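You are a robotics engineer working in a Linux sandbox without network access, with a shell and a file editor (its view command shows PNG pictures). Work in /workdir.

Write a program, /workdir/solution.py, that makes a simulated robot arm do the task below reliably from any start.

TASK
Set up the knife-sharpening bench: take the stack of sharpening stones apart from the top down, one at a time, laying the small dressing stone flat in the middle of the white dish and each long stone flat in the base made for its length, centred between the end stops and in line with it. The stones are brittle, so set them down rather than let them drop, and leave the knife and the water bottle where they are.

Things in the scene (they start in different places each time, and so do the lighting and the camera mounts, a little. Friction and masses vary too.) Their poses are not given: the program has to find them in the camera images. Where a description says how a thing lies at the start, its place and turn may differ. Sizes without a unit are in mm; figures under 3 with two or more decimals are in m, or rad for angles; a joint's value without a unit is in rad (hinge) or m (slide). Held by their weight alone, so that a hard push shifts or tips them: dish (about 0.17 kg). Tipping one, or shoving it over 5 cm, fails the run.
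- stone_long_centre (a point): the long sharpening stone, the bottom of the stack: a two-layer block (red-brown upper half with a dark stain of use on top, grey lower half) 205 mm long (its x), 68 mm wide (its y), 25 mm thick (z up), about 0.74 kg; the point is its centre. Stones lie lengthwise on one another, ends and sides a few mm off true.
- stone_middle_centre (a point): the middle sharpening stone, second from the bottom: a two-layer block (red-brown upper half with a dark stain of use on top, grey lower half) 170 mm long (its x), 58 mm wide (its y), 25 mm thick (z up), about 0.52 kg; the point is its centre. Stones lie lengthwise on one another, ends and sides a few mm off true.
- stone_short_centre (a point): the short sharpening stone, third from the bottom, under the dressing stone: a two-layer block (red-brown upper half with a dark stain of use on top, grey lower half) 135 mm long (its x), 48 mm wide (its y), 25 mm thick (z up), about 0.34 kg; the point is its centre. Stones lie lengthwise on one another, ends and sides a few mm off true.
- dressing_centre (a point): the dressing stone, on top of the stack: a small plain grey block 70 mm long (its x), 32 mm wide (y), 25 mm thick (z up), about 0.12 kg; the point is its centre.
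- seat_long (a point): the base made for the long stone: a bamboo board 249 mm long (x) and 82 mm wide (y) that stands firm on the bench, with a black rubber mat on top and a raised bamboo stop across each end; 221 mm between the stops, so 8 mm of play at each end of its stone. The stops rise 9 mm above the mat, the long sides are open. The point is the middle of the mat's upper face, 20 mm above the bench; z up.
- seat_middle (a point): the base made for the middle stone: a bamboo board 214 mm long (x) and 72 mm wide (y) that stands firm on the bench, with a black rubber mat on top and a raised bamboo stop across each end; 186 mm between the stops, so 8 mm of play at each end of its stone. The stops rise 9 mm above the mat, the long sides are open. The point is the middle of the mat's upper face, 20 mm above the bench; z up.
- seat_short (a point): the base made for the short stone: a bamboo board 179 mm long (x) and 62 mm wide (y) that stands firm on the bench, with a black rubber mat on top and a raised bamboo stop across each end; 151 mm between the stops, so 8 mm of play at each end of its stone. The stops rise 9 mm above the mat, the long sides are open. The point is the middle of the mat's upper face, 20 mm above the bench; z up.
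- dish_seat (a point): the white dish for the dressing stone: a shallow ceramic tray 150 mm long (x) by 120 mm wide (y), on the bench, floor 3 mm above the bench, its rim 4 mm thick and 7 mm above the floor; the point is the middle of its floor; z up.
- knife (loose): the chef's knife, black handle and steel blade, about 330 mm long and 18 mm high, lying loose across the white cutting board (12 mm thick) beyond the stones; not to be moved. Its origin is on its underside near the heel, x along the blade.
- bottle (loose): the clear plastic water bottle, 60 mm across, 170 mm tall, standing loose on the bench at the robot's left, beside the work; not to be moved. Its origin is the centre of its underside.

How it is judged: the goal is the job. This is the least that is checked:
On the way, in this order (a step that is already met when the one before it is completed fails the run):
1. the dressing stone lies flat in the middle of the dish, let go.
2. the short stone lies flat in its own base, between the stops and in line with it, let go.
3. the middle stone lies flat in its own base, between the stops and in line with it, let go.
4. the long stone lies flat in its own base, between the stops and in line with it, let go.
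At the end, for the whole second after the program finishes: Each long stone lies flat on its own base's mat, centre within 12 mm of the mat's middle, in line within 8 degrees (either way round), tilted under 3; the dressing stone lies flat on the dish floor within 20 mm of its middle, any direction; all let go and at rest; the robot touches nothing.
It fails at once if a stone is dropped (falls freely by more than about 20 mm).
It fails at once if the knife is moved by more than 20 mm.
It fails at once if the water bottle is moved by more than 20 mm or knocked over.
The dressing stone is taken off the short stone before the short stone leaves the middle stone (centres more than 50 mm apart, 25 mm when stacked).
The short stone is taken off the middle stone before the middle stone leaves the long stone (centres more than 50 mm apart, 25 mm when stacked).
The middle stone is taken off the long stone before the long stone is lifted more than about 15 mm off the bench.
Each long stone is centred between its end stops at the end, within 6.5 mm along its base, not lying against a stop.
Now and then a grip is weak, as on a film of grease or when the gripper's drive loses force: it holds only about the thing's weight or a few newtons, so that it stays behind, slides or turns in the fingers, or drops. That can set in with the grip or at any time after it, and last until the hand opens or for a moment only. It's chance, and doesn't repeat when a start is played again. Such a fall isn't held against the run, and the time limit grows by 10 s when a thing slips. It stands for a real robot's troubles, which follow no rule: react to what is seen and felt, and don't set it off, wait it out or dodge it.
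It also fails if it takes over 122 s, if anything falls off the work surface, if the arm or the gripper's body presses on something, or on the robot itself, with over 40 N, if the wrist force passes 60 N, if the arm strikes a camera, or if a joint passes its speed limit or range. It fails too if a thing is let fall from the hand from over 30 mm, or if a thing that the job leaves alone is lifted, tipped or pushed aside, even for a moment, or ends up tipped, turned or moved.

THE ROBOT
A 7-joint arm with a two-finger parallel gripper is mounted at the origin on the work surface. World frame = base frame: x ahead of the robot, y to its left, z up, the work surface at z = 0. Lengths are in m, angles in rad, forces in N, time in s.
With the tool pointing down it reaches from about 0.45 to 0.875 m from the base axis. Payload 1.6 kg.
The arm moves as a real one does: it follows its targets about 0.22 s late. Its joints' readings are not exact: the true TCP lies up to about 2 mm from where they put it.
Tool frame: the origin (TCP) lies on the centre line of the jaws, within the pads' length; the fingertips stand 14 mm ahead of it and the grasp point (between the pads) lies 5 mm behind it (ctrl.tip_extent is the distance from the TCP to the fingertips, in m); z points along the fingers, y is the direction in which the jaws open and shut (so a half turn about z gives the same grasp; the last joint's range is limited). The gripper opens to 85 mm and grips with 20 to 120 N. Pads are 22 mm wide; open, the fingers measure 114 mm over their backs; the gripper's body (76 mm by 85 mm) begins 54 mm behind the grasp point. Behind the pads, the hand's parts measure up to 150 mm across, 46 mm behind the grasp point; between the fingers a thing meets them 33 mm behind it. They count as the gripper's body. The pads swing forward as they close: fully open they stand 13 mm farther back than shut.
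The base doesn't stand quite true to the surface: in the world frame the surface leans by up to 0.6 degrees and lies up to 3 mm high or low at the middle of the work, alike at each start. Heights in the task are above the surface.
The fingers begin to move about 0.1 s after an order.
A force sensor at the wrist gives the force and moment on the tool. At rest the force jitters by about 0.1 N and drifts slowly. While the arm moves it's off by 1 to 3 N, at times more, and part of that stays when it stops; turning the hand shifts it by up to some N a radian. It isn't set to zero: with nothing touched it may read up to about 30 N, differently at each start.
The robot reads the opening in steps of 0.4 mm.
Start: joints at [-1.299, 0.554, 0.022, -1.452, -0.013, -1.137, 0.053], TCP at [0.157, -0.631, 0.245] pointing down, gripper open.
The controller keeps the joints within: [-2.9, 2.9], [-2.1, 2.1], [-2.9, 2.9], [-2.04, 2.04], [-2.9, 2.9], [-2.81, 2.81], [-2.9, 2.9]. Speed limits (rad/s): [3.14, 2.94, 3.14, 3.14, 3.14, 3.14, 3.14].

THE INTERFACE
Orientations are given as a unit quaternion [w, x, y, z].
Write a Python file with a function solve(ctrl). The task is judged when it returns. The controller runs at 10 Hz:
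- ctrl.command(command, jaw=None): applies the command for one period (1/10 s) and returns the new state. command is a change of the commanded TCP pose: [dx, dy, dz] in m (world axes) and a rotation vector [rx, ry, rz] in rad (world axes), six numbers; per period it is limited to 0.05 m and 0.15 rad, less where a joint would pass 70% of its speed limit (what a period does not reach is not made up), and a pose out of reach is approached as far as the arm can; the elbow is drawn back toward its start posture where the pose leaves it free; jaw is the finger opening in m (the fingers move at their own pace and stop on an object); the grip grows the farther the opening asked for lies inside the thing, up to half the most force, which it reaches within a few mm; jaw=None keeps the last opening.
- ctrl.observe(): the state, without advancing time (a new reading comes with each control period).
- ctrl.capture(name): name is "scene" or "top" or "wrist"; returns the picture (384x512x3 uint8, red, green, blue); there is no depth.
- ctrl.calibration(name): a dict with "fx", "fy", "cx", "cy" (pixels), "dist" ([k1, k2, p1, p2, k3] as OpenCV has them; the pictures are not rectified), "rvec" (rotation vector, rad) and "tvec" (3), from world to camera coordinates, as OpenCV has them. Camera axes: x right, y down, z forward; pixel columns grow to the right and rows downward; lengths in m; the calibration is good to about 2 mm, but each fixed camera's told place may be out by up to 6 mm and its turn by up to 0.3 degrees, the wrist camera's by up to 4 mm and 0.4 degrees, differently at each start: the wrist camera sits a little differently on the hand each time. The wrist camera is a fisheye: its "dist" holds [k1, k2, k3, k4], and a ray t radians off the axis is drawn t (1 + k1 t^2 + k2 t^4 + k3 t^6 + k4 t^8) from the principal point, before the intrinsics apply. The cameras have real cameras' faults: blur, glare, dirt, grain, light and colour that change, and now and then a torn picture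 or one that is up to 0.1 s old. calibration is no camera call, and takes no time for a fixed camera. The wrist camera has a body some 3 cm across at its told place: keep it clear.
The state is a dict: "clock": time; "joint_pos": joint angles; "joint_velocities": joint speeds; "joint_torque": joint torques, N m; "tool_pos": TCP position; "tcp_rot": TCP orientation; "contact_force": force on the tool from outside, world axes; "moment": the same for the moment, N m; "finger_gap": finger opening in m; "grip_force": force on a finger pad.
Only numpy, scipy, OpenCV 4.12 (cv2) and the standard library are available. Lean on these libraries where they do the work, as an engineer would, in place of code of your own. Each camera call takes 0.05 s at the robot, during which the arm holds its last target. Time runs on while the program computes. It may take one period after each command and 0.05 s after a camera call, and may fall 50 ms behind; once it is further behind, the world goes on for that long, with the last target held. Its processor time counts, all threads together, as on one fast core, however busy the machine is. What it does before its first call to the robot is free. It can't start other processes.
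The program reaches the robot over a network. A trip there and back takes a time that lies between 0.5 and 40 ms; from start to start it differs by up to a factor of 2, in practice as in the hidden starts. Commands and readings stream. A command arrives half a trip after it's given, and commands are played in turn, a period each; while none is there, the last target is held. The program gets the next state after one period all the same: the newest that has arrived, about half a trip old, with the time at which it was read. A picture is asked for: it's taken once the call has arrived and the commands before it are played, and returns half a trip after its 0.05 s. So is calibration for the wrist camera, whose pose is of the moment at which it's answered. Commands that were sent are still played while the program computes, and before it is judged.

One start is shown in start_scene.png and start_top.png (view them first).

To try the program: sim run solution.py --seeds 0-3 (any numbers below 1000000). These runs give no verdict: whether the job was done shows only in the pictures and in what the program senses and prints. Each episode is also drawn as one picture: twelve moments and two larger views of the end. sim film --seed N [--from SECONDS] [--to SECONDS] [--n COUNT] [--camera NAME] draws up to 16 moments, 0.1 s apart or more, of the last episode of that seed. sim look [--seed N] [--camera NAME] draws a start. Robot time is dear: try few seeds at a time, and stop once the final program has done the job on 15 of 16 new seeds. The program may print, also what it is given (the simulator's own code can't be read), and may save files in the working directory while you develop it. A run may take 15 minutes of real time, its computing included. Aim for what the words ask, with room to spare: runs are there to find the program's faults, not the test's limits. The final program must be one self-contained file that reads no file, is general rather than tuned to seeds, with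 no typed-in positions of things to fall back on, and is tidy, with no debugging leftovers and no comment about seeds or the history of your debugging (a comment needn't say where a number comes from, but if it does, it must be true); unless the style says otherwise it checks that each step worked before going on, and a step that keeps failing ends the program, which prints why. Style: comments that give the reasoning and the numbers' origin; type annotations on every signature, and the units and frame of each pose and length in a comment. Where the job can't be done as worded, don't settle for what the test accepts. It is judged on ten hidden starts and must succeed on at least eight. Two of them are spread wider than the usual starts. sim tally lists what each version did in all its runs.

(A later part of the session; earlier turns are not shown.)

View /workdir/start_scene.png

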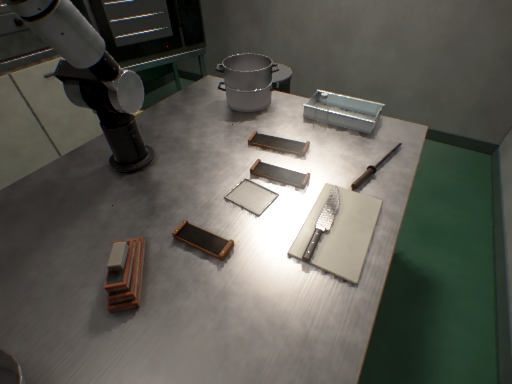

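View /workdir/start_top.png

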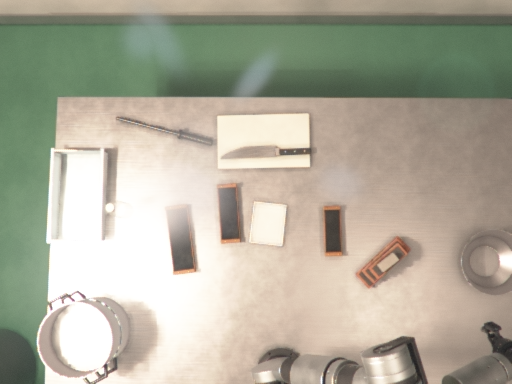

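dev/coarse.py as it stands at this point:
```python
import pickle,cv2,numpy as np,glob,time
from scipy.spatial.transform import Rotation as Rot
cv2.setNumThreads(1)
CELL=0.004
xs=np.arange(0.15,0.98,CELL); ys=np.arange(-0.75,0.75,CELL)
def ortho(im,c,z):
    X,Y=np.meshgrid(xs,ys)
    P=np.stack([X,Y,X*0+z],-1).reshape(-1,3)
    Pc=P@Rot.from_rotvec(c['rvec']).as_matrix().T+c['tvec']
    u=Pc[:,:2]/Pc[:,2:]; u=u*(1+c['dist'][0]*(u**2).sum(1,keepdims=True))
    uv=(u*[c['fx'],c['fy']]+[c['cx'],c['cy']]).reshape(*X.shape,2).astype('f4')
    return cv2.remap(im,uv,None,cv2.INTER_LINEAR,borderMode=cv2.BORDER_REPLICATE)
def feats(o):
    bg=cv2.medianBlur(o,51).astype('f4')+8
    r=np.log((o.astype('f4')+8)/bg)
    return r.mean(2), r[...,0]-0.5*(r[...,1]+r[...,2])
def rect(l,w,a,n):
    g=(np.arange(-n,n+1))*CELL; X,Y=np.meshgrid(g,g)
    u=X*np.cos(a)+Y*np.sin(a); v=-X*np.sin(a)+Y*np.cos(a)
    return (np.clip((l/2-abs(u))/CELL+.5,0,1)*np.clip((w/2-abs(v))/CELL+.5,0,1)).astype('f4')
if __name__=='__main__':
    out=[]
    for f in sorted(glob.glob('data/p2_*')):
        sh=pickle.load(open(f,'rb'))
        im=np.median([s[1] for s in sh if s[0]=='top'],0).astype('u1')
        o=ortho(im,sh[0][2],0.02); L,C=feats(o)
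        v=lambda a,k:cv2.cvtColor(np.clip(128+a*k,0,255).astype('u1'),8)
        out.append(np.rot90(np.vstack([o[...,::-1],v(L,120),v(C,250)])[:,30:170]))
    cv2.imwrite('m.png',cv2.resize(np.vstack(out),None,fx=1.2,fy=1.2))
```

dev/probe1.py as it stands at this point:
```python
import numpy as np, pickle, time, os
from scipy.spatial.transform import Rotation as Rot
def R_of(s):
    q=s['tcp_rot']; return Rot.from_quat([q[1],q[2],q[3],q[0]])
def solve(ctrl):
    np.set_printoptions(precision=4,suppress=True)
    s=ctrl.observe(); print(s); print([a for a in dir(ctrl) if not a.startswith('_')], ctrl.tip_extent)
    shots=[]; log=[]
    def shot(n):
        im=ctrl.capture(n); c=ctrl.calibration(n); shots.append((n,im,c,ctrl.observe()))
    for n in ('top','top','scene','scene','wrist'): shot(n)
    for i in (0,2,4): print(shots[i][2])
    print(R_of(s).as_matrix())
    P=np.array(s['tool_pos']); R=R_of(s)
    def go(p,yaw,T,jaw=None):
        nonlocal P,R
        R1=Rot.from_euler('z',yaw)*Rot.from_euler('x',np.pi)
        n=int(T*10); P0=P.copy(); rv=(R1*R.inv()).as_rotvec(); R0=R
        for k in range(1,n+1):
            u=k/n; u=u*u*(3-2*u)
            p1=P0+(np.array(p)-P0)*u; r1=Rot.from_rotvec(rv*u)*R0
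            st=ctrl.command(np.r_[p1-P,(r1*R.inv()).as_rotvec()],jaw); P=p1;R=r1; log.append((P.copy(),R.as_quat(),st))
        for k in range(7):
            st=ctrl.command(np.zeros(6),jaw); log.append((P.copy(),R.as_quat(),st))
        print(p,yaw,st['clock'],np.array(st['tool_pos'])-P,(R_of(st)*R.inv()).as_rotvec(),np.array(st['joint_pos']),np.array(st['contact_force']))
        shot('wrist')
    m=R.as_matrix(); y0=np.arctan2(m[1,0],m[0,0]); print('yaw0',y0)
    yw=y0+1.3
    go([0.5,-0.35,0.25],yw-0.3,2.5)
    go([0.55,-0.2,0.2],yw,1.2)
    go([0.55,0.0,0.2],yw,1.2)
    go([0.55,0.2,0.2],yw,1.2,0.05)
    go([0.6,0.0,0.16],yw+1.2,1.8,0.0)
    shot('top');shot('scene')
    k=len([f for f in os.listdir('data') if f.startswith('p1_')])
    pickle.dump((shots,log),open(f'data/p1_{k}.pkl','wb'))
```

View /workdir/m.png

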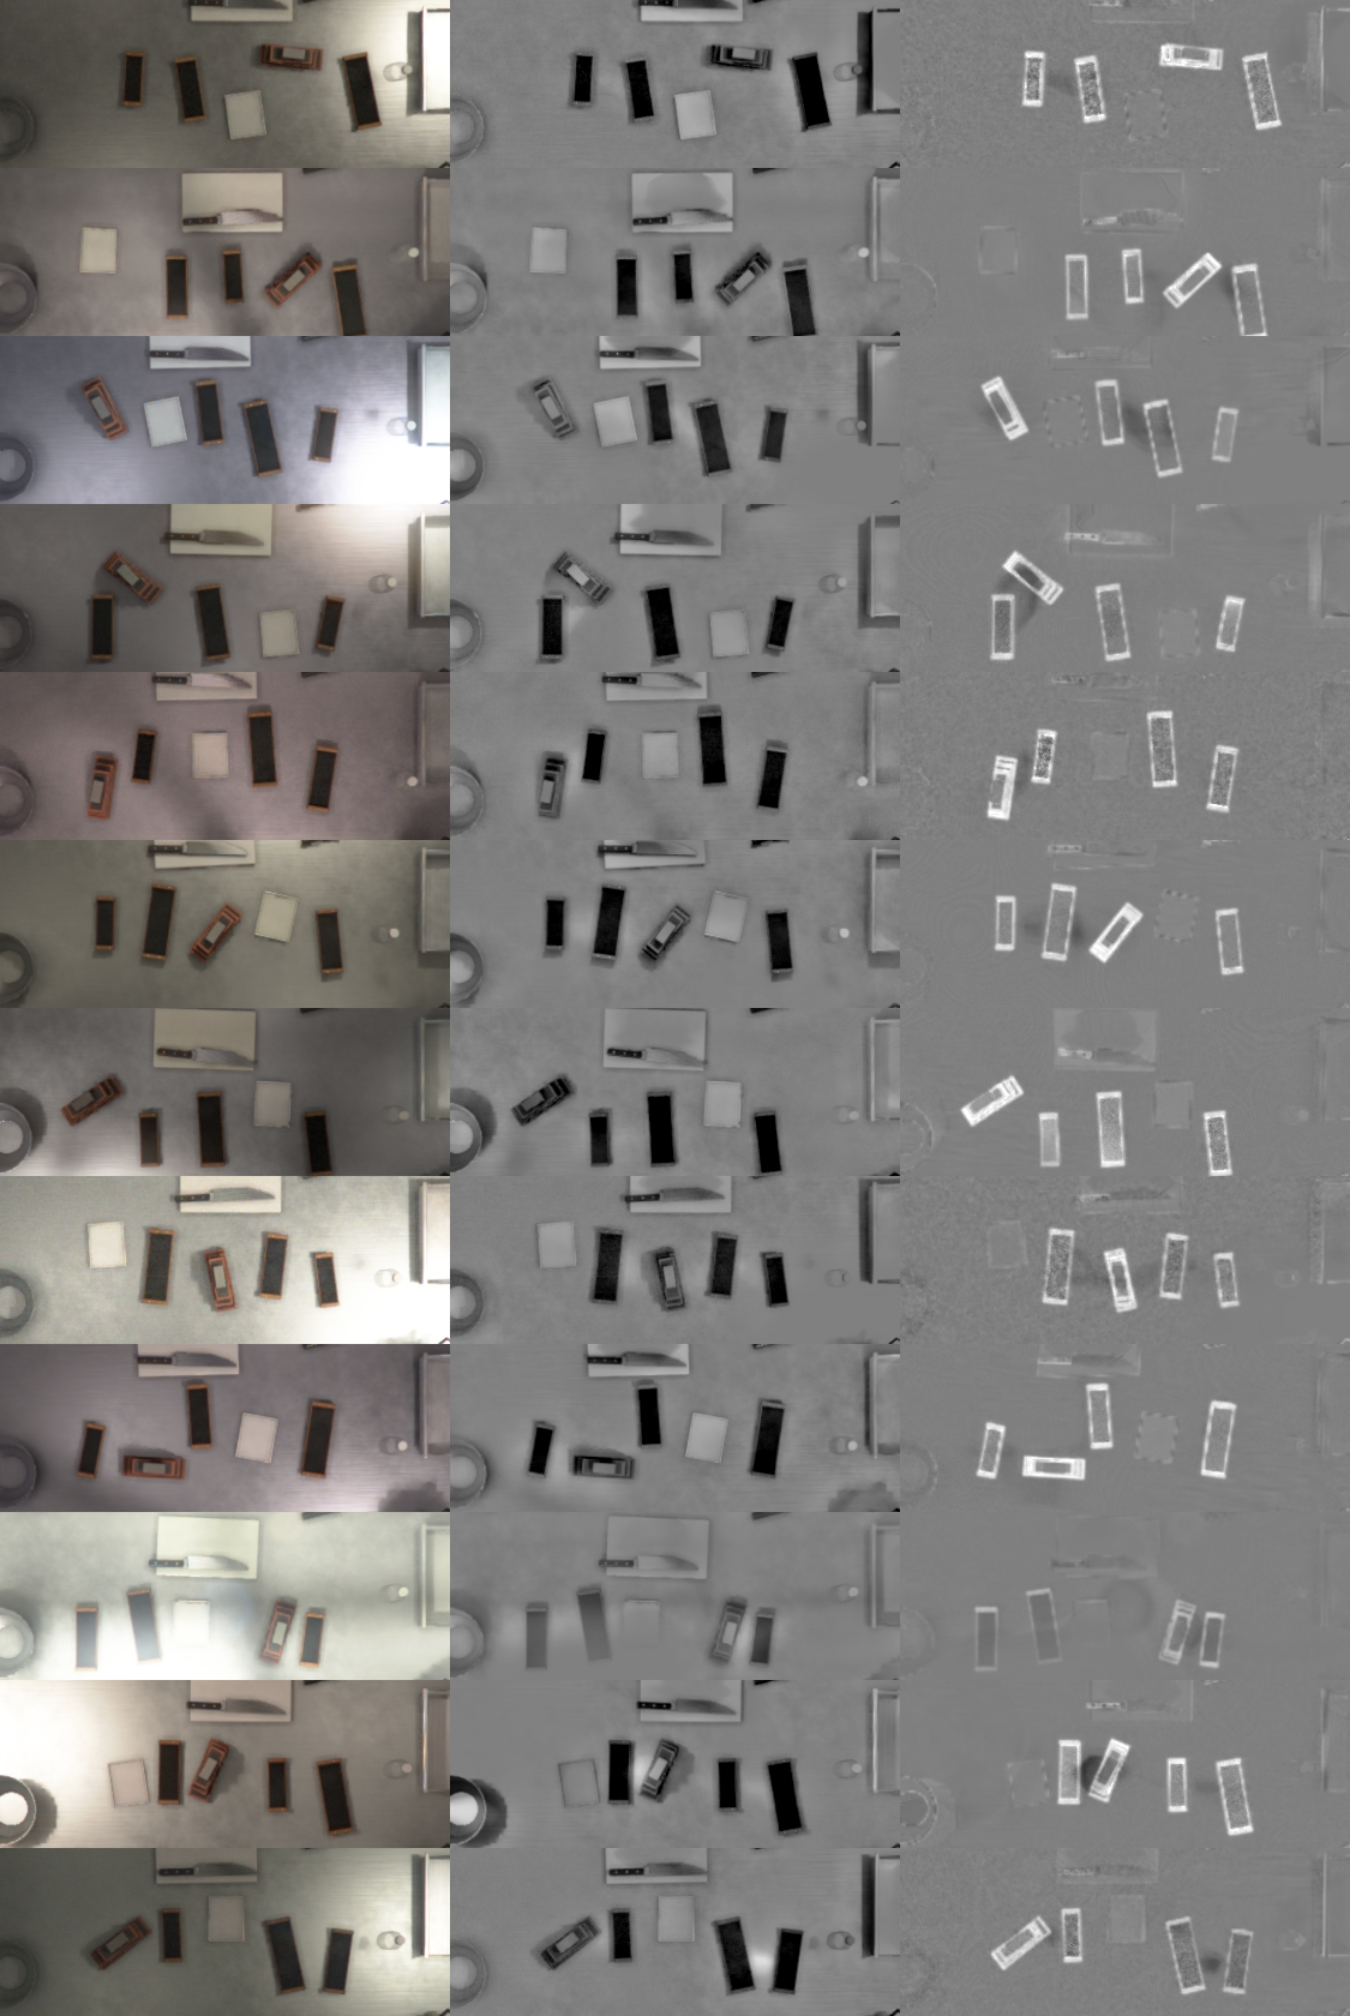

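```bash
cd /workdir; cat > dev/coarse2.py <<'E'
import sys; sys.path.insert(0,'/workdir/dev')
from coarse import *
def feats(o):
    bg=cv2.medianBlur(o,51).astype('f4')+8
    r=(o.astype('f4')+8)/bg
    return np.log(r.mean(2)), r[...,0]-0.5*(r[...,1]+r[...,2])
def ncc(img,t):
    n=t.shape[0]//2
    return np.pad(cv2.matchTemplate(img,t,cv2.TM_CCOEFF_NORMED),n)
BASES=[(.249,.082),(.214,.072),(.179,.062)]
def detect(im,c):
    o=ortho(im,c,0.02); L,C=feats(o); res=[]
    for l,w in BASES:
        best=(-1,)
        for a in np.radians(np.arange(-90,90,5)):
            n=int(l/2/CELL)+5
            outer=rect(l,w,a,n); mat=rect(l-.028,w-.008,a,n)
            s=ncc(L,-(.4*outer+.6*mat))+ncc(C,outer-mat)
            j,i=np.unravel_index(s.argmax(),s.shape)
            if s[j,i]>best[0]: best=(s[j,i]/1,xs[i],ys[j],a)
        res.append(best)
    o=ortho(im,c,0.06); L,C=feats(o); best=(-1,)
    for a in np.radians(np.arange(-90,90,5)):
        s=ncc(C,rect(.205,.068,a,30)-rect(.11,.034,a,30))
        j,i=np.unravel_index(s.argmax(),s.shape)
        if s[j,i]>best[0]: best=(s[j,i]/1,xs[i],ys[j],a)
    res.append(best)
    return res
if __name__=='__main__':
    for f in sorted(glob.glob('data/p2_*')):
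        sh=pickle.load(open(f,'rb')); t=time.time()
        print(np.round(detect(sh[0][1],sh[0][2]),2).tolist(),round(time.time()-t,2))
E
python dev/coarse2.py
python - <<'E'
s=open('/workdir/dev/probe1.py').read()
s="import sys; sys.path.insert(0,'/workdir/dev')\n"+open('/workdir/dev/coarse.py').read().split("if __name__")[0]+open('/workdir/dev/coarse2.py').read().split("from coarse import *")[1].split("if __name__")[0]+s
a=s.index("    yw=y0+1.3"); b=s.index("    k=len(")
s=s[:a]+'''    det=detect(shots[0][1],shots[0][2]); print(det)
    go([0.45,-0.4,0.25],-0.3,2.0)
    for i in np.argsort([d[2] for d in det]):
        _,x,y,a=det[i]; d=np.array([np.cos(a),np.sin(a)])
        if i<3:
            go([*(np.array([x,y])-0.06*d),0.15],a,1.5)
            go([*(np.array([x,y])-0.06*d),0.09],a,0.6)
        else:
            go([*(np.array([x,y])-0.06*d),0.16],a,2.0)
            go([*(np.array([x,y])),0.14],a,0.8)
        go([*P[:2],0.16],a,0.6)
'''+s[b:].replace('p1_','p3_')
s=s.replace("print(s); ","").replace("    for i in (0,2,4): print(shots[i][2])\n","")
open('/workdir/dev/probe3.py','w').write(s)
E
```

```text
[[1.65, 0.53, 0.45, -0.17], [1.75, 0.53, -0.12, -0.17], [1.74, 0.57, -0.31, 0.09], [0.86, 0.64, 0.21, -1.48]] 0.26
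[[1.57, 0.38, 0.41, -0.17], [1.82, 0.43, -0.16, 0.0], [1.7, 0.47, 0.03, -0.09], [0.87, 0.45, 0.22, 0.87]] 0.25
[[1.53, 0.49, 0.13, -0.17], [1.53, 0.57, -0.05, -0.09], [1.75, 0.5, 0.33, 0.17], [0.79, 0.59, -0.4, -0.52]] 0.24
[[1.81, 0.43, -0.04, -0.17], [1.72, 0.42, -0.41, 0.0], [1.74, 0.43, 0.35, 0.17], [0.76, 0.42, 0.34, 0.17]] 0.25
[[1.78, 0.57, 0.12, -0.09], [1.78, 0.47, 0.32, 0.17], [1.51, 0.55, -0.27, 0.09], [0.71, 0.44, -0.4, 0.17]] 0.24
[[1.45, 0.55, -0.22, 0.17], [1.82, 0.49, 0.35, -0.09], [1.74, 0.55, -0.4, 0.0], [0.92, 0.52, -0.03, 0.7]] 0.25
[[1.75, 0.42, -0.05, -0.09], [1.78, 0.37, 0.31, -0.09], [1.69, 0.39, -0.25, 0.0], [0.77, 0.52, -0.44, 0.96]] 0.25
[[1.65, 0.53, -0.22, 0.09], [1.72, 0.53, 0.16, 0.09], [1.73, 0.48, 0.34, -0.09], [0.87, 0.48, -0.02, -0.17]] 0.25
[[1.76, 0.51, 0.31, 0.17], [1.8, 0.59, -0.09, -0.09], [1.73, 0.47, -0.45, 0.17], [0.91, 0.42, -0.23, -1.48]] 0.25
[[1.53, 0.45, -0.27, -0.17], [1.62, 0.4, -0.46, 0.0], [1.47, 0.4, 0.29, 0.09], [0.6, 0.43, 0.17, 0.26]] 0.25
[[1.78, 0.44, 0.36, -0.17], [1.42, 0.42, 0.37, -0.17], [1.77, 0.48, 0.17, 0.0], [0.72, 0.48, 0.17, 0.0]] 0.25
[[1.32, 0.47, 0.2, -0.17], [1.28, 0.45, 0.37, 0.17], [1.59, 0.54, -0.18, 0.0], [0.8, 0.51, -0.34, 0.87]] 0.25
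```

```bash
cd /workdir; python -c "
import sys; sys.path.insert(0,'dev')
from coarse2 import *
sh,_=pickle.load(open('data/p1_0.pkl','rb')); print(np.round(detect(sh[0][1],sh[0][2]),2))"; sim run dev/probe3.py --seeds 1 | cut -c1-220
cat > dev/v3.py <<'E'
import pickle,cv2,numpy as np,sys
shots,log=pickle.load(open('data/p3_0.pkl','rb'))
w=[s for s in shots if s[0]=='wrist'][2:]
ims=[cv2.resize(w[i][1][60:280,170:350,::-1],None,fx=3.2,fy=3.2,interpolation=cv2.INTER_CUBIC) for i in (1,4,6,7,9,10)]
cv2.imwrite('m.png',np.vstack([np.hstack(ims[:3]),np.hstack(ims[3:])]))
E
python dev/v3.py
```

View /workdir/m.png

```text
[[ 1.59  0.53 -0.31  0.  ]
 [ 1.69  0.47 -0.49  0.  ]
 [ 1.7   0.51  0.08  0.  ]
 [ 0.81  0.59 -0.05  0.7 ]]
seed 1: ran (25.98 s, 0.28 s of it while the program computed)
  peaks (forces smoothed over 0.04 s; joint_speed as a share of its limit): {'wrist_N': 0.67, 'joint_speed': 0.25}
  printed:
    ['MotionError', 'calibration', 'capture', 'command', 'observe', 'tip_extent'] 0.014
    [[ 0.2415 -0.9704 -0.0002]
     [-0.9704 -0.2415  0.0011]
     [-0.0011 -0.     -1.    ]]
    yaw0 -1.3268640201056434
    [(np.float32(1.5876629), np.float64(0.5300000000000004), np.float64(-0.3059999999999996), np.float64(0.0)), (np.float32(1.6883051), np.float64(0.4740000000000003), np.float64(-0.48599999999999977), np.float64(0.0)), 
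    [0.45, -0.4, 0.25] -0.3 3.3667 [-0.0001 -0.0007  0.0004] [-0.0006 -0.0008 -0.0003] [-0.8073  0.4416  0.1774 -1.6194 -0.0853 -1.0872 -0.3064] [ 2.863  -4.3363 -3.6704]
    [np.float64(0.4140000000000003), np.float64(-0.48599999999999977), 0.15] 0.0 5.675 [-0.0001 -0.0007  0.0006] [-0.0003 -0.0011 -0.0003] [-0.897   0.6146  0.1115 -1.6021 -0.0796 -0.9284 -0.7576] [ 2.8451 -2.8518 -3.711
    [np.float64(0.4140000000000003), np.float64(-0.48599999999999977), 0.09] 0.0 7.0833 [-0.0003 -0.      0.0004] [ 0.0005 -0.0005  0.    ] [-0.8649  0.6966  0.0639 -1.6304 -0.0553 -0.8164 -0.7777] [ 2.7892 -3.0788 -3.28
    [np.float64(0.4140000000000003), np.float64(-0.48599999999999977), 0.16] 0.0 8.4917 [ 0.     -0.0004 -0.    ] [ 0.0004 -0.0007 -0.0001] [-0.8524  0.6144  0.0452 -1.5781 -0.0311 -0.9496 -0.7972] [ 2.9694 -2.8979 -3.99
    [np.float64(0.47000000000000036), np.float64(-0.3059999999999996), 0.15] 0.0 10.8 [-0.0002 -0.0006  0.0005] [-0.0001 -0.0011 -0.0009] [-0.5233  0.5162 -0.0082 -1.7938  0.0061 -0.8307 -0.5334] [ 2.5678 -3.0123 -3.7969
    [np.float64(0.47000000000000036), np.float64(-0.3059999999999996), 0.09] 0.0 12.2083 [ 0.0001 -0.0005  0.0007] [-0.0002 -0.0013 -0.    ] [-0.513   0.6057 -0.022  -1.8285  0.02   -0.7063 -0.5461] [ 2.6646 -2.9047 -3.5
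    [np.float64(0.47000000000000036), np.float64(-0.3059999999999996), 0.16] 0.0 13.6167 [-0.0001 -0.0005  0.    ] [-0.     -0.0003 -0.0001] [-0.5041  0.5089 -0.034  -1.7795  0.0222 -0.8533 -0.5482] [ 2.7577 -3.0941 -3.9
    [np.float64(0.5480373334128618), np.float64(-0.08856725658119173), 0.16] 0.6981317007977318 16.425 [ 0.0001 -0.0006  0.0004] [ 0.0004 -0.0008 -0.0001] [-0.1676  0.48    0.0755 -1.8202 -0.046  -0.8423 -0.7678] [ 0.733
    [np.float64(0.5940000000000004), np.float64(-0.04999999999999938), 0.14] 0.6981317007977318 18.0333 [ 0.     -0.0007  0.0006] [ 0.0003 -0.001  -0.0003] [-0.0685  0.5725  0.0423 -1.7165 -0.03   -0.8522 -0.7109] [ 0.67
    [np.float64(0.5940000000000004), np.float64(-0.04999999999999938), 0.16] 0.6981317007977318 19.4417 [ 0.0001 -0.0005  0.0006] [ 0.0006 -0.0012 -0.    ] [-0.0512  0.5516  0.0178 -1.6949 -0.0112 -0.8941 -0.7269] [ 0.90
    [np.float64(0.45000000000000034), np.float64(0.08200000000000074), 0.15] 0.0 21.75 [ 0.0002 -0.0007  0.0004] [-0.0001 -0.001  -0.0003] [ 0.4228  0.415  -0.2319 -2.0087  0.1387 -0.7317  0.107 ] [ 2.8491 -3.0708 -3.582
    [np.float64(0.45000000000000034), np.float64(0.08200000000000074), 0.09] 0.0 23.1583 [ 0.0002 -0.0004  0.0008] [ 0.0003 -0.0016 -0.0001] [ 0.4616  0.5426 -0.2912 -2.0296  0.2644 -0.6029 -0.0086] [ 2.9617 -3.2144 -3.5
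    [np.float64(0.45000000000000034), np.float64(0.08200000000000074), 0.16] 0.0 24.5667 [-0.     -0.0006  0.    ] [-0.0003 -0.0004 -0.0002] [ 0.5108  0.4311 -0.3455 -1.9765  0.2048 -0.7669  0.0467] [ 2.5782 -3.1088 -3.8
seed 1 drawn, picture: /workdir/pics/film_14_1.png
1 run
```

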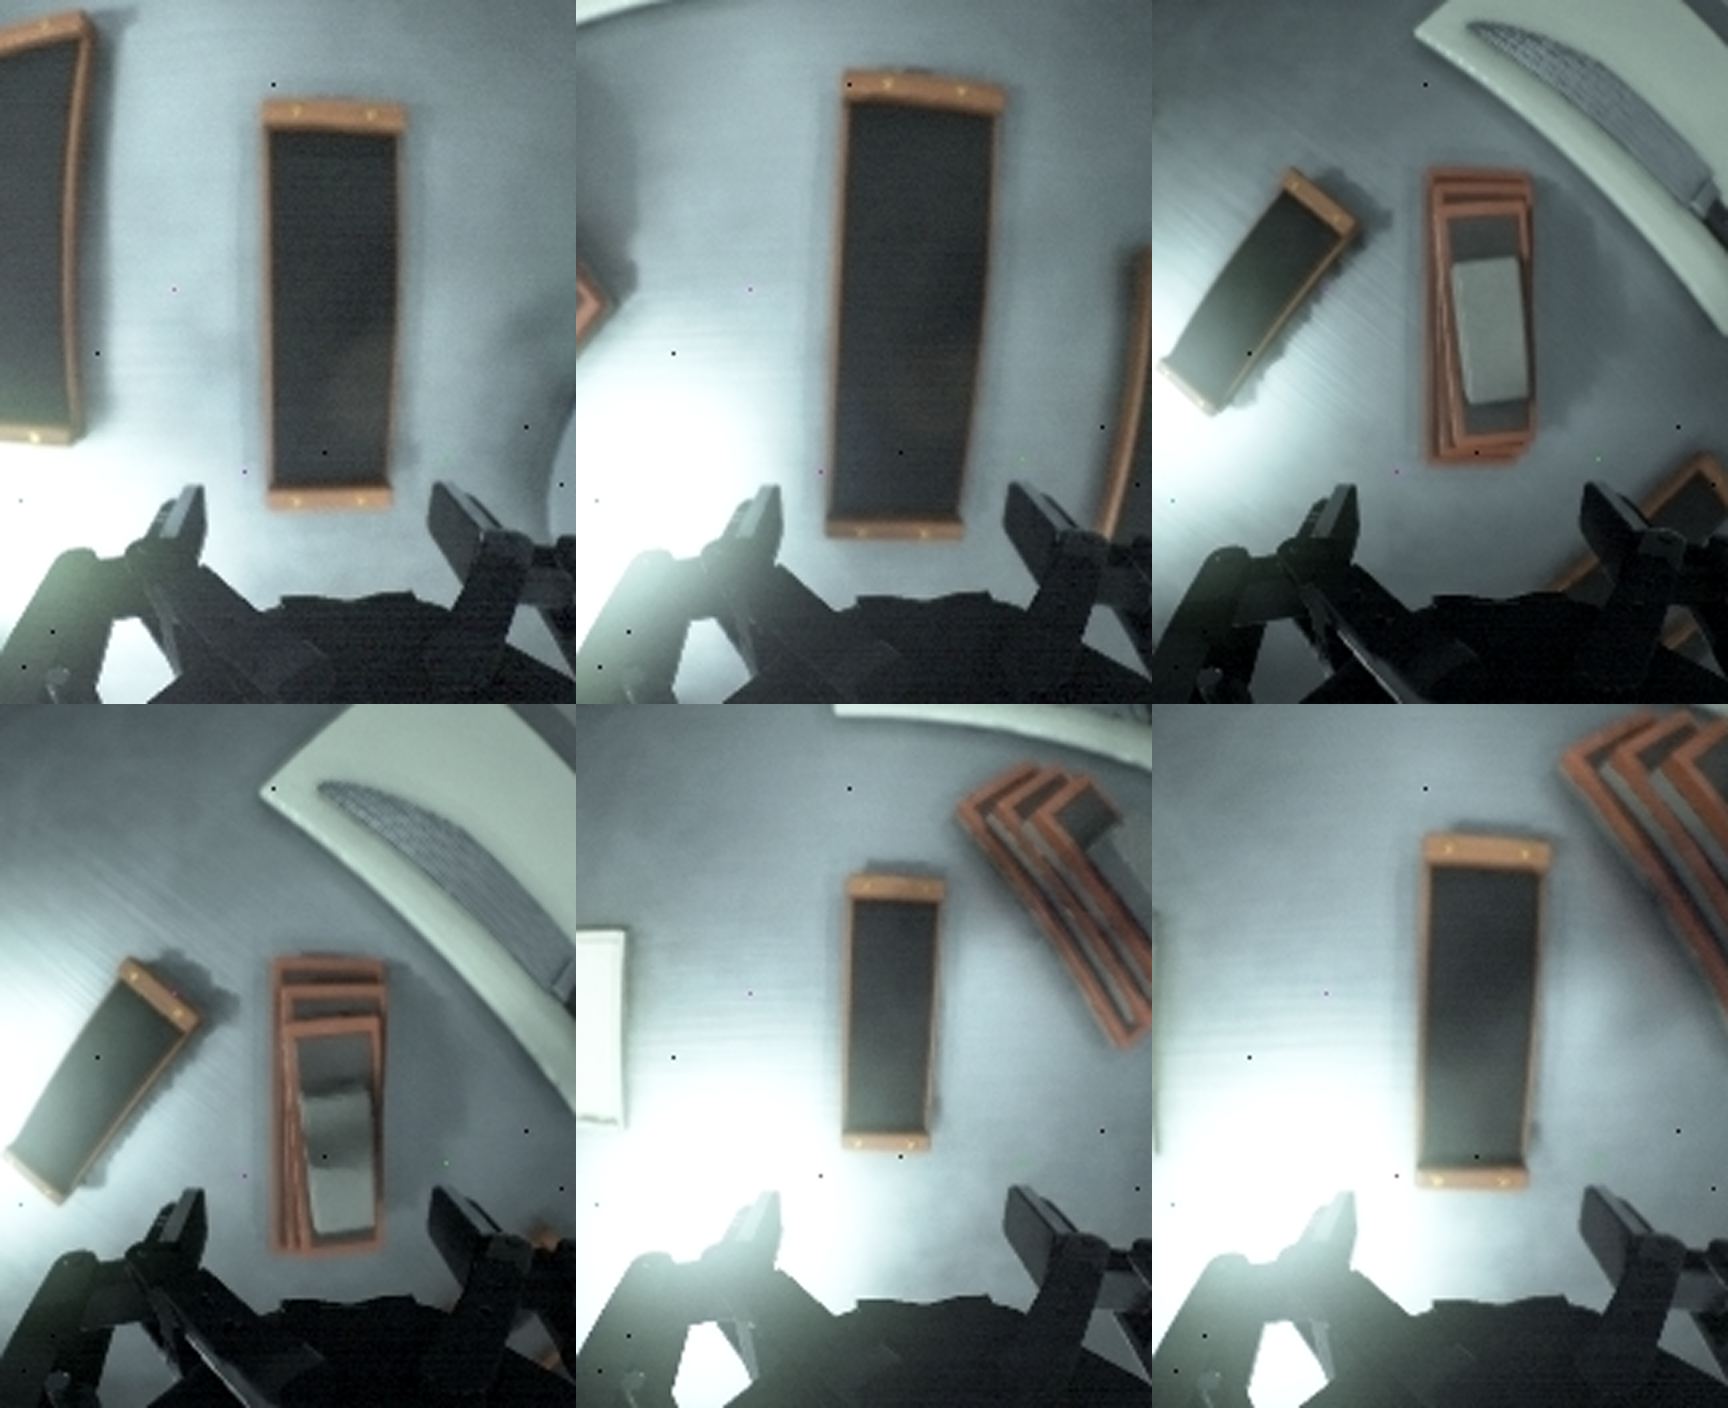

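```bash
cd /workdir; cat > dev/kin.py <<'E'
import pickle,numpy as np
from scipy.spatial.transform import Rotation as Rot
from scipy.optimize import least_squares
np.set_printoptions(precision=4,suppress=True,linewidth=150)
S=[l[2] for f in ('p1_0','p3_0') for l in pickle.load(open(f'data/{f}.pkl','rb'))[1]]
Q=np.array([s['joint_pos'] for s in S]);P=np.array([s['tool_pos'] for s in S]);R=Rot.from_quat(np.array([s['tcp_rot'] for s in S])[:,[1,2,3,0]])
import itertools
def fk(Q,sg,t):
    r=Rot.identity(len(Q)); p=np.zeros((len(Q),3)); 
    for i,ax in enumerate('zyzyzyz'):
        r=r*Rot.from_euler(ax,(Q[:,i]*sg[i])[:,None]); p=p+r.apply(t[i])
    return p,r
best=[]
for sg in itertools.product([1,-1],repeat=7):
    _,r=fk(Q,sg,np.zeros((7,3))); d=(r.inv()*R); best.append(((d*d.mean().inv()).magnitude().std(),sg,d.mean().as_rotvec()))
best.sort(key=lambda b:b[0]); print(best[:4])
for b in best[:2]:
  sg=b[1]
  f=lambda t:np.r_[(fk(Q,sg,t.reshape(7,3))[0]-P).ravel(),1e-3*t]
  r=least_squares(f,np.zeros(21)); print(r.x.reshape(7,3),r.fun[:-21].std())
E
python dev/kin.py; python - <<'E'
import pickle,numpy as np
np.set_printoptions(precision=4,suppress=True,linewidth=150)
for P,q,s in pickle.load(open('/workdir/data/p3_0.pkl','rb'))[1][-45::2]: print(P,s['tool_pos']-P,s['joint_pos'])
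E
```

```text
[(np.float64(9.97111540306488e-17), (1, 1, 1, -1, 1, -1, 1), array([0.    , 0.    , 3.1414])), (np.float64(0.0017145128860865967), (1, -1, 1, 1, 1, 1, 1), array([-0.003 ,  0.0004,  3.1414])), (np.float64(0.11850949654858738), (1, -1, 1, 1, -1, 1, 1), array([-0.0382,  0.0461,  3.1305])), (np.float64(0.11864096896495605), (1, 1, 1, -1, -1, -1, 1), array([ 0.0352, -0.0457,  3.1305]))]
[[ 0.      0.0413  0.2802]
 [-0.      0.0413  0.2558]
 [ 0.     -0.0322  0.2558]
 [ 0.     -0.0322  0.2086]
 [-0.     -0.023   0.2086]
 [ 0.     -0.023   0.1469]
 [-0.     -0.      0.1469]] 5.751808986370648e-07
[[ 0.4153  0.0206 -0.4306]
 [-0.365   0.0209 -0.1141]
 [-0.0667  0.0747 -0.1144]
 [-0.1038  0.0744  0.069 ]
 [ 0.5055 -0.1074  0.0691]
 [-0.7786 -0.1072 -0.3942]
 [ 0.0019 -0.0029 -0.3944]] 0.003339037257361807
[ 0.5687 -0.0268  0.1582] [ 0.0186 -0.0176  0.001 ] [-0.0298  0.546   0.0013 -1.711  -0.     -0.8853 -0.6917]
[ 0.5433 -0.0035  0.1565] [ 0.0283 -0.0261  0.002 ] [ 0.0142  0.5263 -0.025  -1.7518  0.0171 -0.8638 -0.6054]
[0.5148 0.0226 0.1545] [ 0.0335 -0.0304  0.0026] [ 0.0808  0.4995 -0.0612 -1.8092  0.0398 -0.8341 -0.474 ]
[0.4873 0.0478 0.1526] [ 0.0339 -0.0303  0.0028] [ 0.1628  0.4704 -0.1015 -1.8721  0.064  -0.8019 -0.3154]
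[0.465  0.0683 0.151 ] [ 0.0291 -0.0258  0.0026] [ 0.2509  0.4443 -0.1422 -1.93    0.0873 -0.7727 -0.153 ]
[0.4518 0.0803 0.1501] [ 0.0192 -0.0169  0.002 ] [ 0.3344  0.4258 -0.1821 -1.974   0.1099 -0.7504 -0.0153]
[0.45  0.082 0.15 ] [ 0.0063 -0.0054  0.0012] [ 0.3961  0.4172 -0.2154 -1.9988  0.1289 -0.7378  0.0697]
[0.45  0.082 0.15 ] [ 0.0014 -0.0013  0.0006] [ 0.4182  0.4155 -0.2285 -2.0065  0.1367 -0.733   0.0993]
[0.45  0.082 0.15 ] [ 0.0004 -0.0009  0.0004] [ 0.4218  0.4152 -0.2313 -2.0082  0.1384 -0.7319  0.1058]
[0.45  0.082 0.15 ] [ 0.0002 -0.0007  0.0004] [ 0.4228  0.415  -0.2319 -2.0087  0.1387 -0.7317  0.107 ]
[0.45   0.082  0.1344] [ 0.0004 -0.0003  0.0156] [ 0.424   0.4154 -0.2329 -2.0095  0.1407 -0.7285  0.106 ]
[0.45   0.082  0.1056] [ 0.0007 -0.0001  0.0315] [ 0.4311  0.4411 -0.2439 -2.0162  0.1629 -0.6981  0.0851]
[0.45  0.082 0.09 ] [-0.0001 -0.0002  0.0212] [ 0.4469  0.4965 -0.2683 -2.0248  0.2126 -0.6471  0.0395]
[0.45  0.082 0.09 ] [-0.0006 -0.0005  0.0045] [ 0.4583  0.5342 -0.2857 -2.0286  0.2509 -0.6141  0.0042]
[0.45  0.082 0.09 ] [ 0.0002 -0.0003  0.0017] [ 0.4611  0.5405 -0.2902 -2.0293  0.2619 -0.605  -0.0062]
[0.45  0.082 0.09 ] [ 0.0003 -0.0004  0.0011] [ 0.4615  0.542  -0.2911 -2.0296  0.2641 -0.6032 -0.0084]
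[0.45   0.082  0.0952] [ 0.0001 -0.0005 -0.0047] [ 0.4617  0.5432 -0.2914 -2.0296  0.2646 -0.6028 -0.0088]
[0.45  0.082 0.125] [-0.0017 -0.0008 -0.0299] [ 0.4666  0.5355 -0.2971 -2.0274  0.2606 -0.6182 -0.0036]
[0.45   0.082  0.1548] [ 0.     -0.0004 -0.0343] [ 0.4843  0.4936 -0.3172 -2.009   0.2393 -0.6738  0.0153]
[0.45  0.082 0.16 ] [ 0.0007 -0.     -0.0122] [ 0.5027  0.4492 -0.3368 -1.9879  0.217  -0.7344  0.0356]
[0.45  0.082 0.16 ] [ 0.0002 -0.0002 -0.0021] [ 0.5095  0.4339 -0.3437 -1.979   0.2075 -0.76    0.0443]
[0.45  0.082 0.16 ] [-0.0001 -0.0005 -0.0007] [ 0.5105  0.4322 -0.3451 -1.977   0.2053 -0.7658  0.0463]
[0.45  0.082 0.16 ] [-0.     -0.0006  0.    ] [ 0.5108  0.4311 -0.3455 -1.9765  0.2048 -0.7669  0.0467]
```

```bash
cd /workdir; cat > dev/kin2.py <<'E'
import numpy as np
from scipy.spatial.transform import Rotation as Rot
from scipy.optimize import least_squares
np.set_printoptions(precision=3,suppress=True,linewidth=150)
T=np.array([[0,.0413,.2802],[0,.0413,.2558],[0,-.0322,.2558],[0,-.0322,.2086],[0,-.023,.2086],[0,-.023,.1469],[0,0,.1469]]);sg=(1,1,1,-1,1,-1,1)
def fk(q):
    r=Rot.identity();p=np.zeros(3)
    for i,ax in enumerate('zyzyzyz'):
        r=r*Rot.from_euler(ax,q[i]*sg[i]);p=p+r.apply(T[i])
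    return p,r*Rot.from_euler('z',np.pi)
def ik(p,R,j3=0):
    def f(q):
        a,b=fk(q);return np.r_[a-p,(b*R.inv()).as_rotvec(),q[2]-j3]
    return least_squares(f,[0,.5,0,-1.8,0,-.8,0]).x
if __name__=='__main__':
  for z in (.015,.04,.1,.16,.25):
    for pitch in (0,5,10,15):
        R=Rot.from_euler('y',np.radians(pitch))*Rot.from_euler('x',np.pi)
        print(z,pitch,np.array([ik([r,0,z],R)[3] for r in (.36,.38,.40,.42,.44,.46,.48,.5)]))
  for j3 in (-.8,-.4,0,.4,.8): print(j3,ik([.42,0,.04],Rot.from_euler('x',np.pi),j3))
E
python dev/kin2.py
```

```text
0.015 0 [-2.371 -2.322 -2.273 -2.224 -2.174 -2.124 -2.073 -2.021]
0.015 5 [-2.306 -2.258 -2.208 -2.159 -2.108 -2.057 -2.006 -1.953]
0.015 10 [-2.244 -2.195 -2.145 -2.094 -2.043 -1.991 -1.938 -1.885]
0.015 15 [-2.182 -2.132 -2.081 -2.03  -1.978 -1.925 -1.871 -1.816]
0.04 0 [-2.364 -2.315 -2.267 -2.218 -2.168 -2.118 -2.067 -2.016]
0.04 5 [-2.3   -2.252 -2.203 -2.153 -2.103 -2.052 -2.    -1.948]
0.04 10 [-2.239 -2.189 -2.14  -2.089 -2.038 -1.986 -1.934 -1.88 ]
0.04 15 [-2.178 -2.128 -2.077 -2.026 -1.974 -1.921 -1.867 -1.812]
0.1 0 [-2.331 -2.284 -2.237 -2.189 -2.14  -2.091 -2.041 -1.99 ]
0.1 5 [-2.27  -2.223 -2.175 -2.126 -2.076 -2.026 -1.975 -1.923]
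0.1 10 [-2.211 -2.163 -2.114 -2.064 -2.014 -1.962 -1.91  -1.857]
0.1 15 [-2.153 -2.104 -2.054 -2.003 -1.952 -1.899 -1.846 -1.791]
0.16 0 [-2.276 -2.232 -2.186 -2.14  -2.093 -2.045 -1.996 -1.946]
0.16 5 [-2.219 -2.173 -2.127 -2.08  -2.031 -1.982 -1.932 -1.881]
0.16 10 [-2.163 -2.117 -2.069 -2.02  -1.971 -1.921 -1.869 -1.817]
0.16 15 [-2.109 -2.061 -2.012 -1.963 -1.912 -1.86  -1.807 -1.753]
0.25 0 [-2.161 -2.12  -2.077 -2.034 -1.989 -1.944 -1.897 -1.849]
0.25 5 [-2.109 -2.066 -2.022 -1.977 -1.931 -1.884 -1.836 -1.786]
0.25 10 [-2.058 -2.014 -1.969 -1.922 -1.875 -1.826 -1.776 -1.724]
0.25 15 [-2.01  -1.964 -1.917 -1.869 -1.82  -1.77  -1.718 -1.664]
-0.8 [ 0.603  0.857 -0.8   -2.018  0.982 -0.711 -0.839]
-0.4 [ 0.362  0.65  -0.4   -2.101  0.528 -0.487 -0.438]
0 [ 0.066  0.536 -0.    -2.218  0.    -0.388  0.066]
0.4 [-0.263  0.492  0.4   -2.336 -0.502 -0.392  0.563]
0.8 [-0.586  0.519  0.8   -2.424 -0.853 -0.492  0.934]
```

```bash
cd /workdir; python - <<'E'
s=open('/workdir/dev/probe1.py').read()
a=s.index("    yw=y0+1.3"); b=s.index("    k=len(")
s=s[:a]+'''    go([0.45,-0.25,0.2],0,2.0)
    go([0.40,-0.12,0.15],0,1.0)
    go([0.40,-0.12,0.04],0,1.0)
    go([0.375,-0.11,0.04],0,.5)
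    go([0.35,-0.10,0.04],0,.5)
    go([0.35,-0.10,0.2],0,1.)
    go([0.55,0.2,0.2],0,1.5)
    shot('top');shot('scene')
'''+s[b:].replace('p1_','p4_')
s=s.replace("print(s); ","").replace("    for i in (0,2,4): print(shots[i][2])\n","")
open('/workdir/dev/probe4.py','w').write(s)
E
sim run dev/probe4.py --seeds 1 | cut -c1-220
```

```text
seed 1: ran (15.01 s)
  peaks (forces smoothed over 0.04 s; joint_speed as a share of its limit): {'wrist_N': 0.66, 'joint_speed': 0.56}
  printed:
    ['MotionError', 'calibration', 'capture', 'command', 'observe', 'tip_extent'] 0.014
    [[ 0.2415 -0.9704 -0.0002]
     [-0.9704 -0.2415  0.0011]
     [-0.0011 -0.     -1.    ]]
    yaw0 -1.3268640201056434
    [0.45, -0.25, 0.2] 0 3.0917 [-0.0001 -0.0008  0.0004] [-0.0003 -0.0009 -0.0005] [-0.608   0.3482  0.1949 -1.9112 -0.085  -0.889  -0.3703] [ 2.5909 -2.8422 -3.8388]
    [0.4, -0.12, 0.15] 0 4.9 [-0.0001 -0.0008  0.0006] [ 0.0004 -0.0014 -0.0011] [ 0.2017  0.4577 -0.5444 -2.0384  0.3499 -0.7342 -0.5588] [ 2.6664 -3.1271 -3.5189]
    [0.4, -0.12, 0.04] 0 6.7083 [ 0.0005 -0.0003  0.0008] [ 0.     -0.002   0.0005] [ 0.2657  0.7985 -0.7142 -2.0381  0.894  -0.6466 -1.0597] [ 2.4725 -3.2059 -3.427 ]
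    [0.375, -0.11, 0.04] 0 8.0167 [-0.0003 -0.0013  0.0007] [ 0.0024 -0.0007 -0.0054] [ 0.492   1.3641 -1.3669 -2.0392  1.4742 -1.3003 -1.5072] [ 2.7319 -3.0857 -3.3327]
    [0.35, -0.1, 0.04] 0 9.325 [ 0.0201 -0.0071  0.0027] [ 0.0059  0.0166 -0.0039] [ 0.496   1.468  -1.4588 -2.0394  1.5125 -1.4313 -1.5281] [ 2.6667 -3.1474 -3.7056]
    [0.35, -0.1, 0.2] 0 11.1333 [ 0.0198 -0.0072  0.0023] [ 0.0055  0.0178 -0.0042] [ 0.5513  1.1763 -1.6137 -1.9302  1.1695 -1.4816 -1.3624] [ 2.8662 -2.9819 -3.6778]
    [0.55, 0.2, 0.2] 0 13.4417 [ 0.0194 -0.005   0.0029] [ 0.0048  0.018  -0.0011] [ 0.9026  0.968  -1.09   -1.4163  0.8681 -1.296  -0.2521] [ 2.6792 -3.2806 -3.8945]
seed 1 drawn, picture: /workdir/pics/film_15_1.png
1 run
```

```bash
cd /workdir; cat > dev/v4.py <<'E'
import pickle,cv2,numpy as np,sys
np.set_printoptions(precision=1,suppress=True,linewidth=200)
shots,log=pickle.load(open('data/p3_0.pkl','rb'))
w=[s for s in shots if s[0]=='wrist'][2:]
def crop(s,c0,a,z):
    _,im,c,_=s
    U,V=np.meshgrid(np.arange(-.14,.14,.0004),np.arange(-.06,.06,.0004))
    P=np.stack([c0[0]+U*np.cos(a)-V*np.sin(a),c0[1]+U*np.sin(a)+V*np.cos(a),U*0+z],-1).reshape(-1,1,3)
    K=np.array([[c['fx'],0,c['cx']],[0,c['fy'],c['cy']],[0,0,1]])
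    uv=cv2.fisheye.projectPoints(P,c['rvec'],c['tvec'],K,c['dist'])[0].reshape(*U.shape,2).astype('f4')
    return cv2.remap(im,uv,None,cv2.INTER_CUBIC)
o=[crop(w[1],(.474,-.486),0,.02),crop(w[4],(.53,-.306),0,.02),crop(w[10],(.51,.082),0,.02),crop(w[6],(.594,-.05),.7,.075),crop(w[7],(.594,-.05),.7,.075),crop(w[7],(.594,-.05),.7,.05)]
cv2.imwrite('m.png',np.vstack([np.hstack(o[i:i+2]) for i in (0,2,4)])[...,::-1])
def pk(p):
    from scipy.signal import find_peaks
    d=np.gradient(p); i,_=find_peaks(abs(d),height=abs(d).max()*.2); return [(round(k*.4,1),round(d[k],1)) for k in i]
for im in o[:5]:
    f=im.astype(float); C=f[...,0]-f[...,1]
    for nm,F in (('C',C),('R',f[...,0])):
        print(nm,'across',np.array(pk(F[:,440:470].mean(1))).tolist(),'along',np.array(pk(F[140:160].mean(0))).tolist())
E
python dev/v4.py
```

View /workdir/m.png

```text
C across [[8.8, 0.5], [10.4, 0.6], [12.4, 1.2], [14.0, 1.6], [15.6, 1.2], [20.8, -0.8], [22.4, -0.8], [76.8, 0.8], [78.4, 1.2], [80.0, 1.2], [84.8, -2.0], [86.0, -2.3], [88.0, -2.0], [89.2, -1.3], [90.8, -0.6]] along [[26.4, 0.6], [29.2, 1.0], [31.2, 1.8], [33.6, 2.2], [35.6, 2.3], [38.0, 2.0], [40.0, 1.3], [41.2, 0.6], [47.2, -1.1], [48.0, -1.4], [50.0, -1.3], [52.4, -1.5], [54.0, -1.3], [56.4, -0.9], [58.4, -0.7], [234.8, 0.8], [236.4, 1.2], [238.0, 1.5], [240.0, 1.8], [241.6, 1.7], [243.2, 1.6], [244.8, 1.1], [250.4, -0.7], [252.4, -1.2], [254.0, -1.9], [256.0, -2.5], [257.6, -2.8], [259.6, -2.2], [261.2, -1.5], [263.2, -0.8], [265.2, -0.7]]
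R across [[15.6, -3.6], [17.6, -7.0], [18.8, -6.9], [81.6, 10.4], [84.8, 3.3], [98.4, 2.8]] along [[44.0, -2.1], [46.4, -5.9], [48.0, -8.7], [50.0, -7.5], [52.0, -4.3], [162.4, -2.2], [225.2, -1.8], [239.6, 6.1], [242.0, 7.5], [243.2, 7.9], [245.2, 4.8], [256.0, -2.2]]
C across [[1.6, 0.5], [3.2, 0.7], [5.2, 1.3], [6.4, 1.2], [11.6, -0.6], [79.6, 1.1], [81.2, 1.4], [82.4, 1.0], [86.0, -1.2], [87.6, -1.9], [88.8, -2.3], [90.4, -1.9], [92.0, -1.1], [93.6, -0.8]] along [[8.8, 0.8], [10.8, 1.4], [13.2, 1.6], [15.6, 1.8], [18.0, 1.2], [20.0, 0.6], [25.2, -0.6], [27.2, -0.9], [29.2, -0.9], [31.6, -1.0], [33.6, -0.9], [36.0, -0.8], [38.0, -0.5], [249.2, 0.4], [251.2, 0.8], [253.2, 1.4], [254.4, 1.6], [256.4, 1.6], [258.4, 1.7], [260.0, 1.0], [267.6, -0.8], [269.6, -1.6], [271.6, -2.0], [273.2, -2.2], [275.2, -2.1], [277.2, -1.5], [279.2, -0.9]]
R across [[8.8, -6.2], [10.0, -6.8], [81.2, 4.3], [82.8, 9.7], [84.0, 8.9], [86.0, 4.1]] along [[15.6, -2.1], [25.2, -2.9], [27.2, -4.7], [29.2, -4.0], [31.6, -2.1], [34.0, -1.4], [254.8, 3.9], [256.4, 5.1], [258.4, 6.9], [260.0, 6.9], [262.0, 4.9], [263.6, 2.7], [268.0, -2.9], [269.6, -4.5], [271.2, -3.6], [273.2, -1.5], [278.8, 1.8]]
C across [[14.8, 0.5], [16.8, 1.0], [18.4, 1.3], [20.0, 1.6], [21.2, 1.0], [25.2, -0.5], [26.8, -0.7], [28.4, -0.6], [30.0, -0.5], [73.2, 0.7], [74.8, 1.1], [76.0, 1.4], [77.6, 0.9], [81.2, -1.4], [82.8, -2.0], [84.4, -2.1], [85.6, -1.8], [87.2, -1.1], [88.8, -0.5], [92.8, -0.4]] along [[46.4, 0.7], [48.8, 1.4], [50.4, 1.9], [52.8, 1.9], [54.8, 1.6], [56.8, 0.9], [60.8, -0.8], [62.8, -1.5], [64.8, -1.7], [66.4, -1.6], [68.4, -1.3], [70.4, -0.8], [216.8, 0.6], [218.4, 1.0], [220.4, 1.5], [222.0, 2.0], [223.6, 2.2], [225.2, 1.9], [227.2, 1.2], [235.6, -1.0], [237.2, -1.8], [239.2, -2.5], [240.8, -2.7], [242.4, -2.2], [244.4, -1.7], [246.0, -1.3], [247.6, -0.8]]
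R across [[20.0, -1.9], [22.0, -4.8], [23.6, -6.7], [24.8, -4.8], [76.4, 4.3], [78.0, 8.8], [81.2, 2.0], [94.8, 2.0]] along [[52.4, -3.3], [60.8, -3.5], [62.8, -6.9], [64.4, -7.5], [66.4, -5.4], [222.0, 5.2], [223.6, 8.7], [225.2, 8.8], [226.8, 6.2], [237.6, -3.6], [239.2, -6.1], [240.4, -5.4], [248.0, 3.6], [249.6, 3.4]]
C across [[15.6, 0.4], [17.6, 0.8], [19.2, 1.5], [21.2, 2.0], [22.8, 1.8], [24.8, 0.9], [28.0, -1.4], [30.0, -1.7], [31.6, -1.4], [62.4, 1.0], [64.4, 1.5], [66.0, 1.9], [67.6, 1.8], [69.2, 1.2], [72.4, -0.4], [73.2, -0.5], [74.4, -0.7], [76.4, -1.0], [78.0, -1.6], [79.6, -2.0], [81.2, -1.9], [82.8, -1.5], [84.4, -1.0], [86.0, -0.6], [113.6, 0.5], [115.6, 0.7], [117.2, 0.7], [119.2, 0.7]] along [[52.0, 1.0], [53.2, 1.4], [55.6, 2.0], [57.6, 2.4], [59.6, 2.3], [61.6, 1.6], [63.6, 1.0], [72.0, -0.6], [73.6, -0.7], [75.6, -0.8], [76.8, -0.8], [77.6, -0.8], [80.0, -0.7], [100.8, -0.5], [171.2, 0.6], [172.4, 0.5], [195.2, 1.6], [196.8, 2.1], [198.4, 2.1], [200.4, 1.4], [203.6, -0.9], [205.6, -1.2], [209.6, 0.8], [210.8, 1.2], [212.4, 0.9], [219.6, -0.6], [221.2, -1.1], [223.2, -1.6], [224.8, -2.3], [226.4, -2.1], [228.4, -1.8], [230.0, -1.2]]
R across [[21.6, -4.6], [24.4, 6.6], [27.6, -5.5], [64.4, 2.1], [66.0, 5.0], [67.6, 5.3], [69.2, 3.1], [71.6, 6.3], [74.0, -9.6], [77.6, 1.9], [89.2, 2.1], [110.4, -3.1], [112.0, -3.6], [113.6, -2.7]] along [[64.0, 1.7], [64.8, 1.6], [172.8, -7.2], [198.4, 5.8], [200.0, 4.3], [204.0, -5.0], [205.6, -6.8], [210.8, 5.4], [216.4, -5.2], [220.0, 3.6]]
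C across [[17.2, 0.6], [19.2, 1.1], [20.8, 1.5], [22.4, 2.1], [24.0, 1.9], [27.6, -0.7], [29.2, -1.5], [30.8, -1.7], [32.0, -1.3], [34.0, -0.9], [64.8, 1.8], [66.4, 2.3], [68.0, 2.3], [76.0, -1.2], [78.0, -1.8], [79.2, -2.1], [81.2, -2.6], [82.4, -2.4], [84.4, -1.2], [85.6, -0.8]] along [[32.4, 1.6], [33.6, -3.1], [62.4, 0.9], [64.8, 1.6], [67.2, 2.1], [69.6, 2.1], [71.6, 1.4], [78.8, -0.7], [80.8, -0.7], [191.6, 0.7], [193.2, 1.2], [194.8, 2.1], [196.4, 2.7], [198.0, 2.8], [204.4, -2.3], [205.6, -2.8], [207.2, -2.4], [208.8, -1.5], [213.6, 2.0], [215.2, 2.6], [216.4, 2.5], [221.2, -1.7], [223.2, -2.1], [224.4, -1.9], [229.2, 2.2], [234.0, -1.5], [235.6, -2.7], [236.8, -3.1], [238.4, -2.6], [240.0, -1.6], [241.6, -0.9]]
R across [[22.8, -5.6], [25.2, 7.5], [28.4, -6.3], [65.2, 2.6], [66.8, 6.5], [67.6, 6.2], [70.0, 2.8], [71.6, 3.0], [74.0, -6.7], [79.6, 2.9], [82.0, -1.6], [90.0, 2.3], [118.0, -1.7]] along [[35.2, 13.8], [38.4, -2.8], [128.0, -3.0], [166.4, -6.2], [198.0, 6.6], [204.4, -9.3], [205.6, -9.0], [207.2, -3.0], [215.6, 5.9], [216.8, 6.8], [221.6, -8.8], [222.8, -9.7], [227.6, 3.0], [229.2, 5.8], [230.4, 5.9], [235.2, -4.7], [238.8, 3.8]]
```

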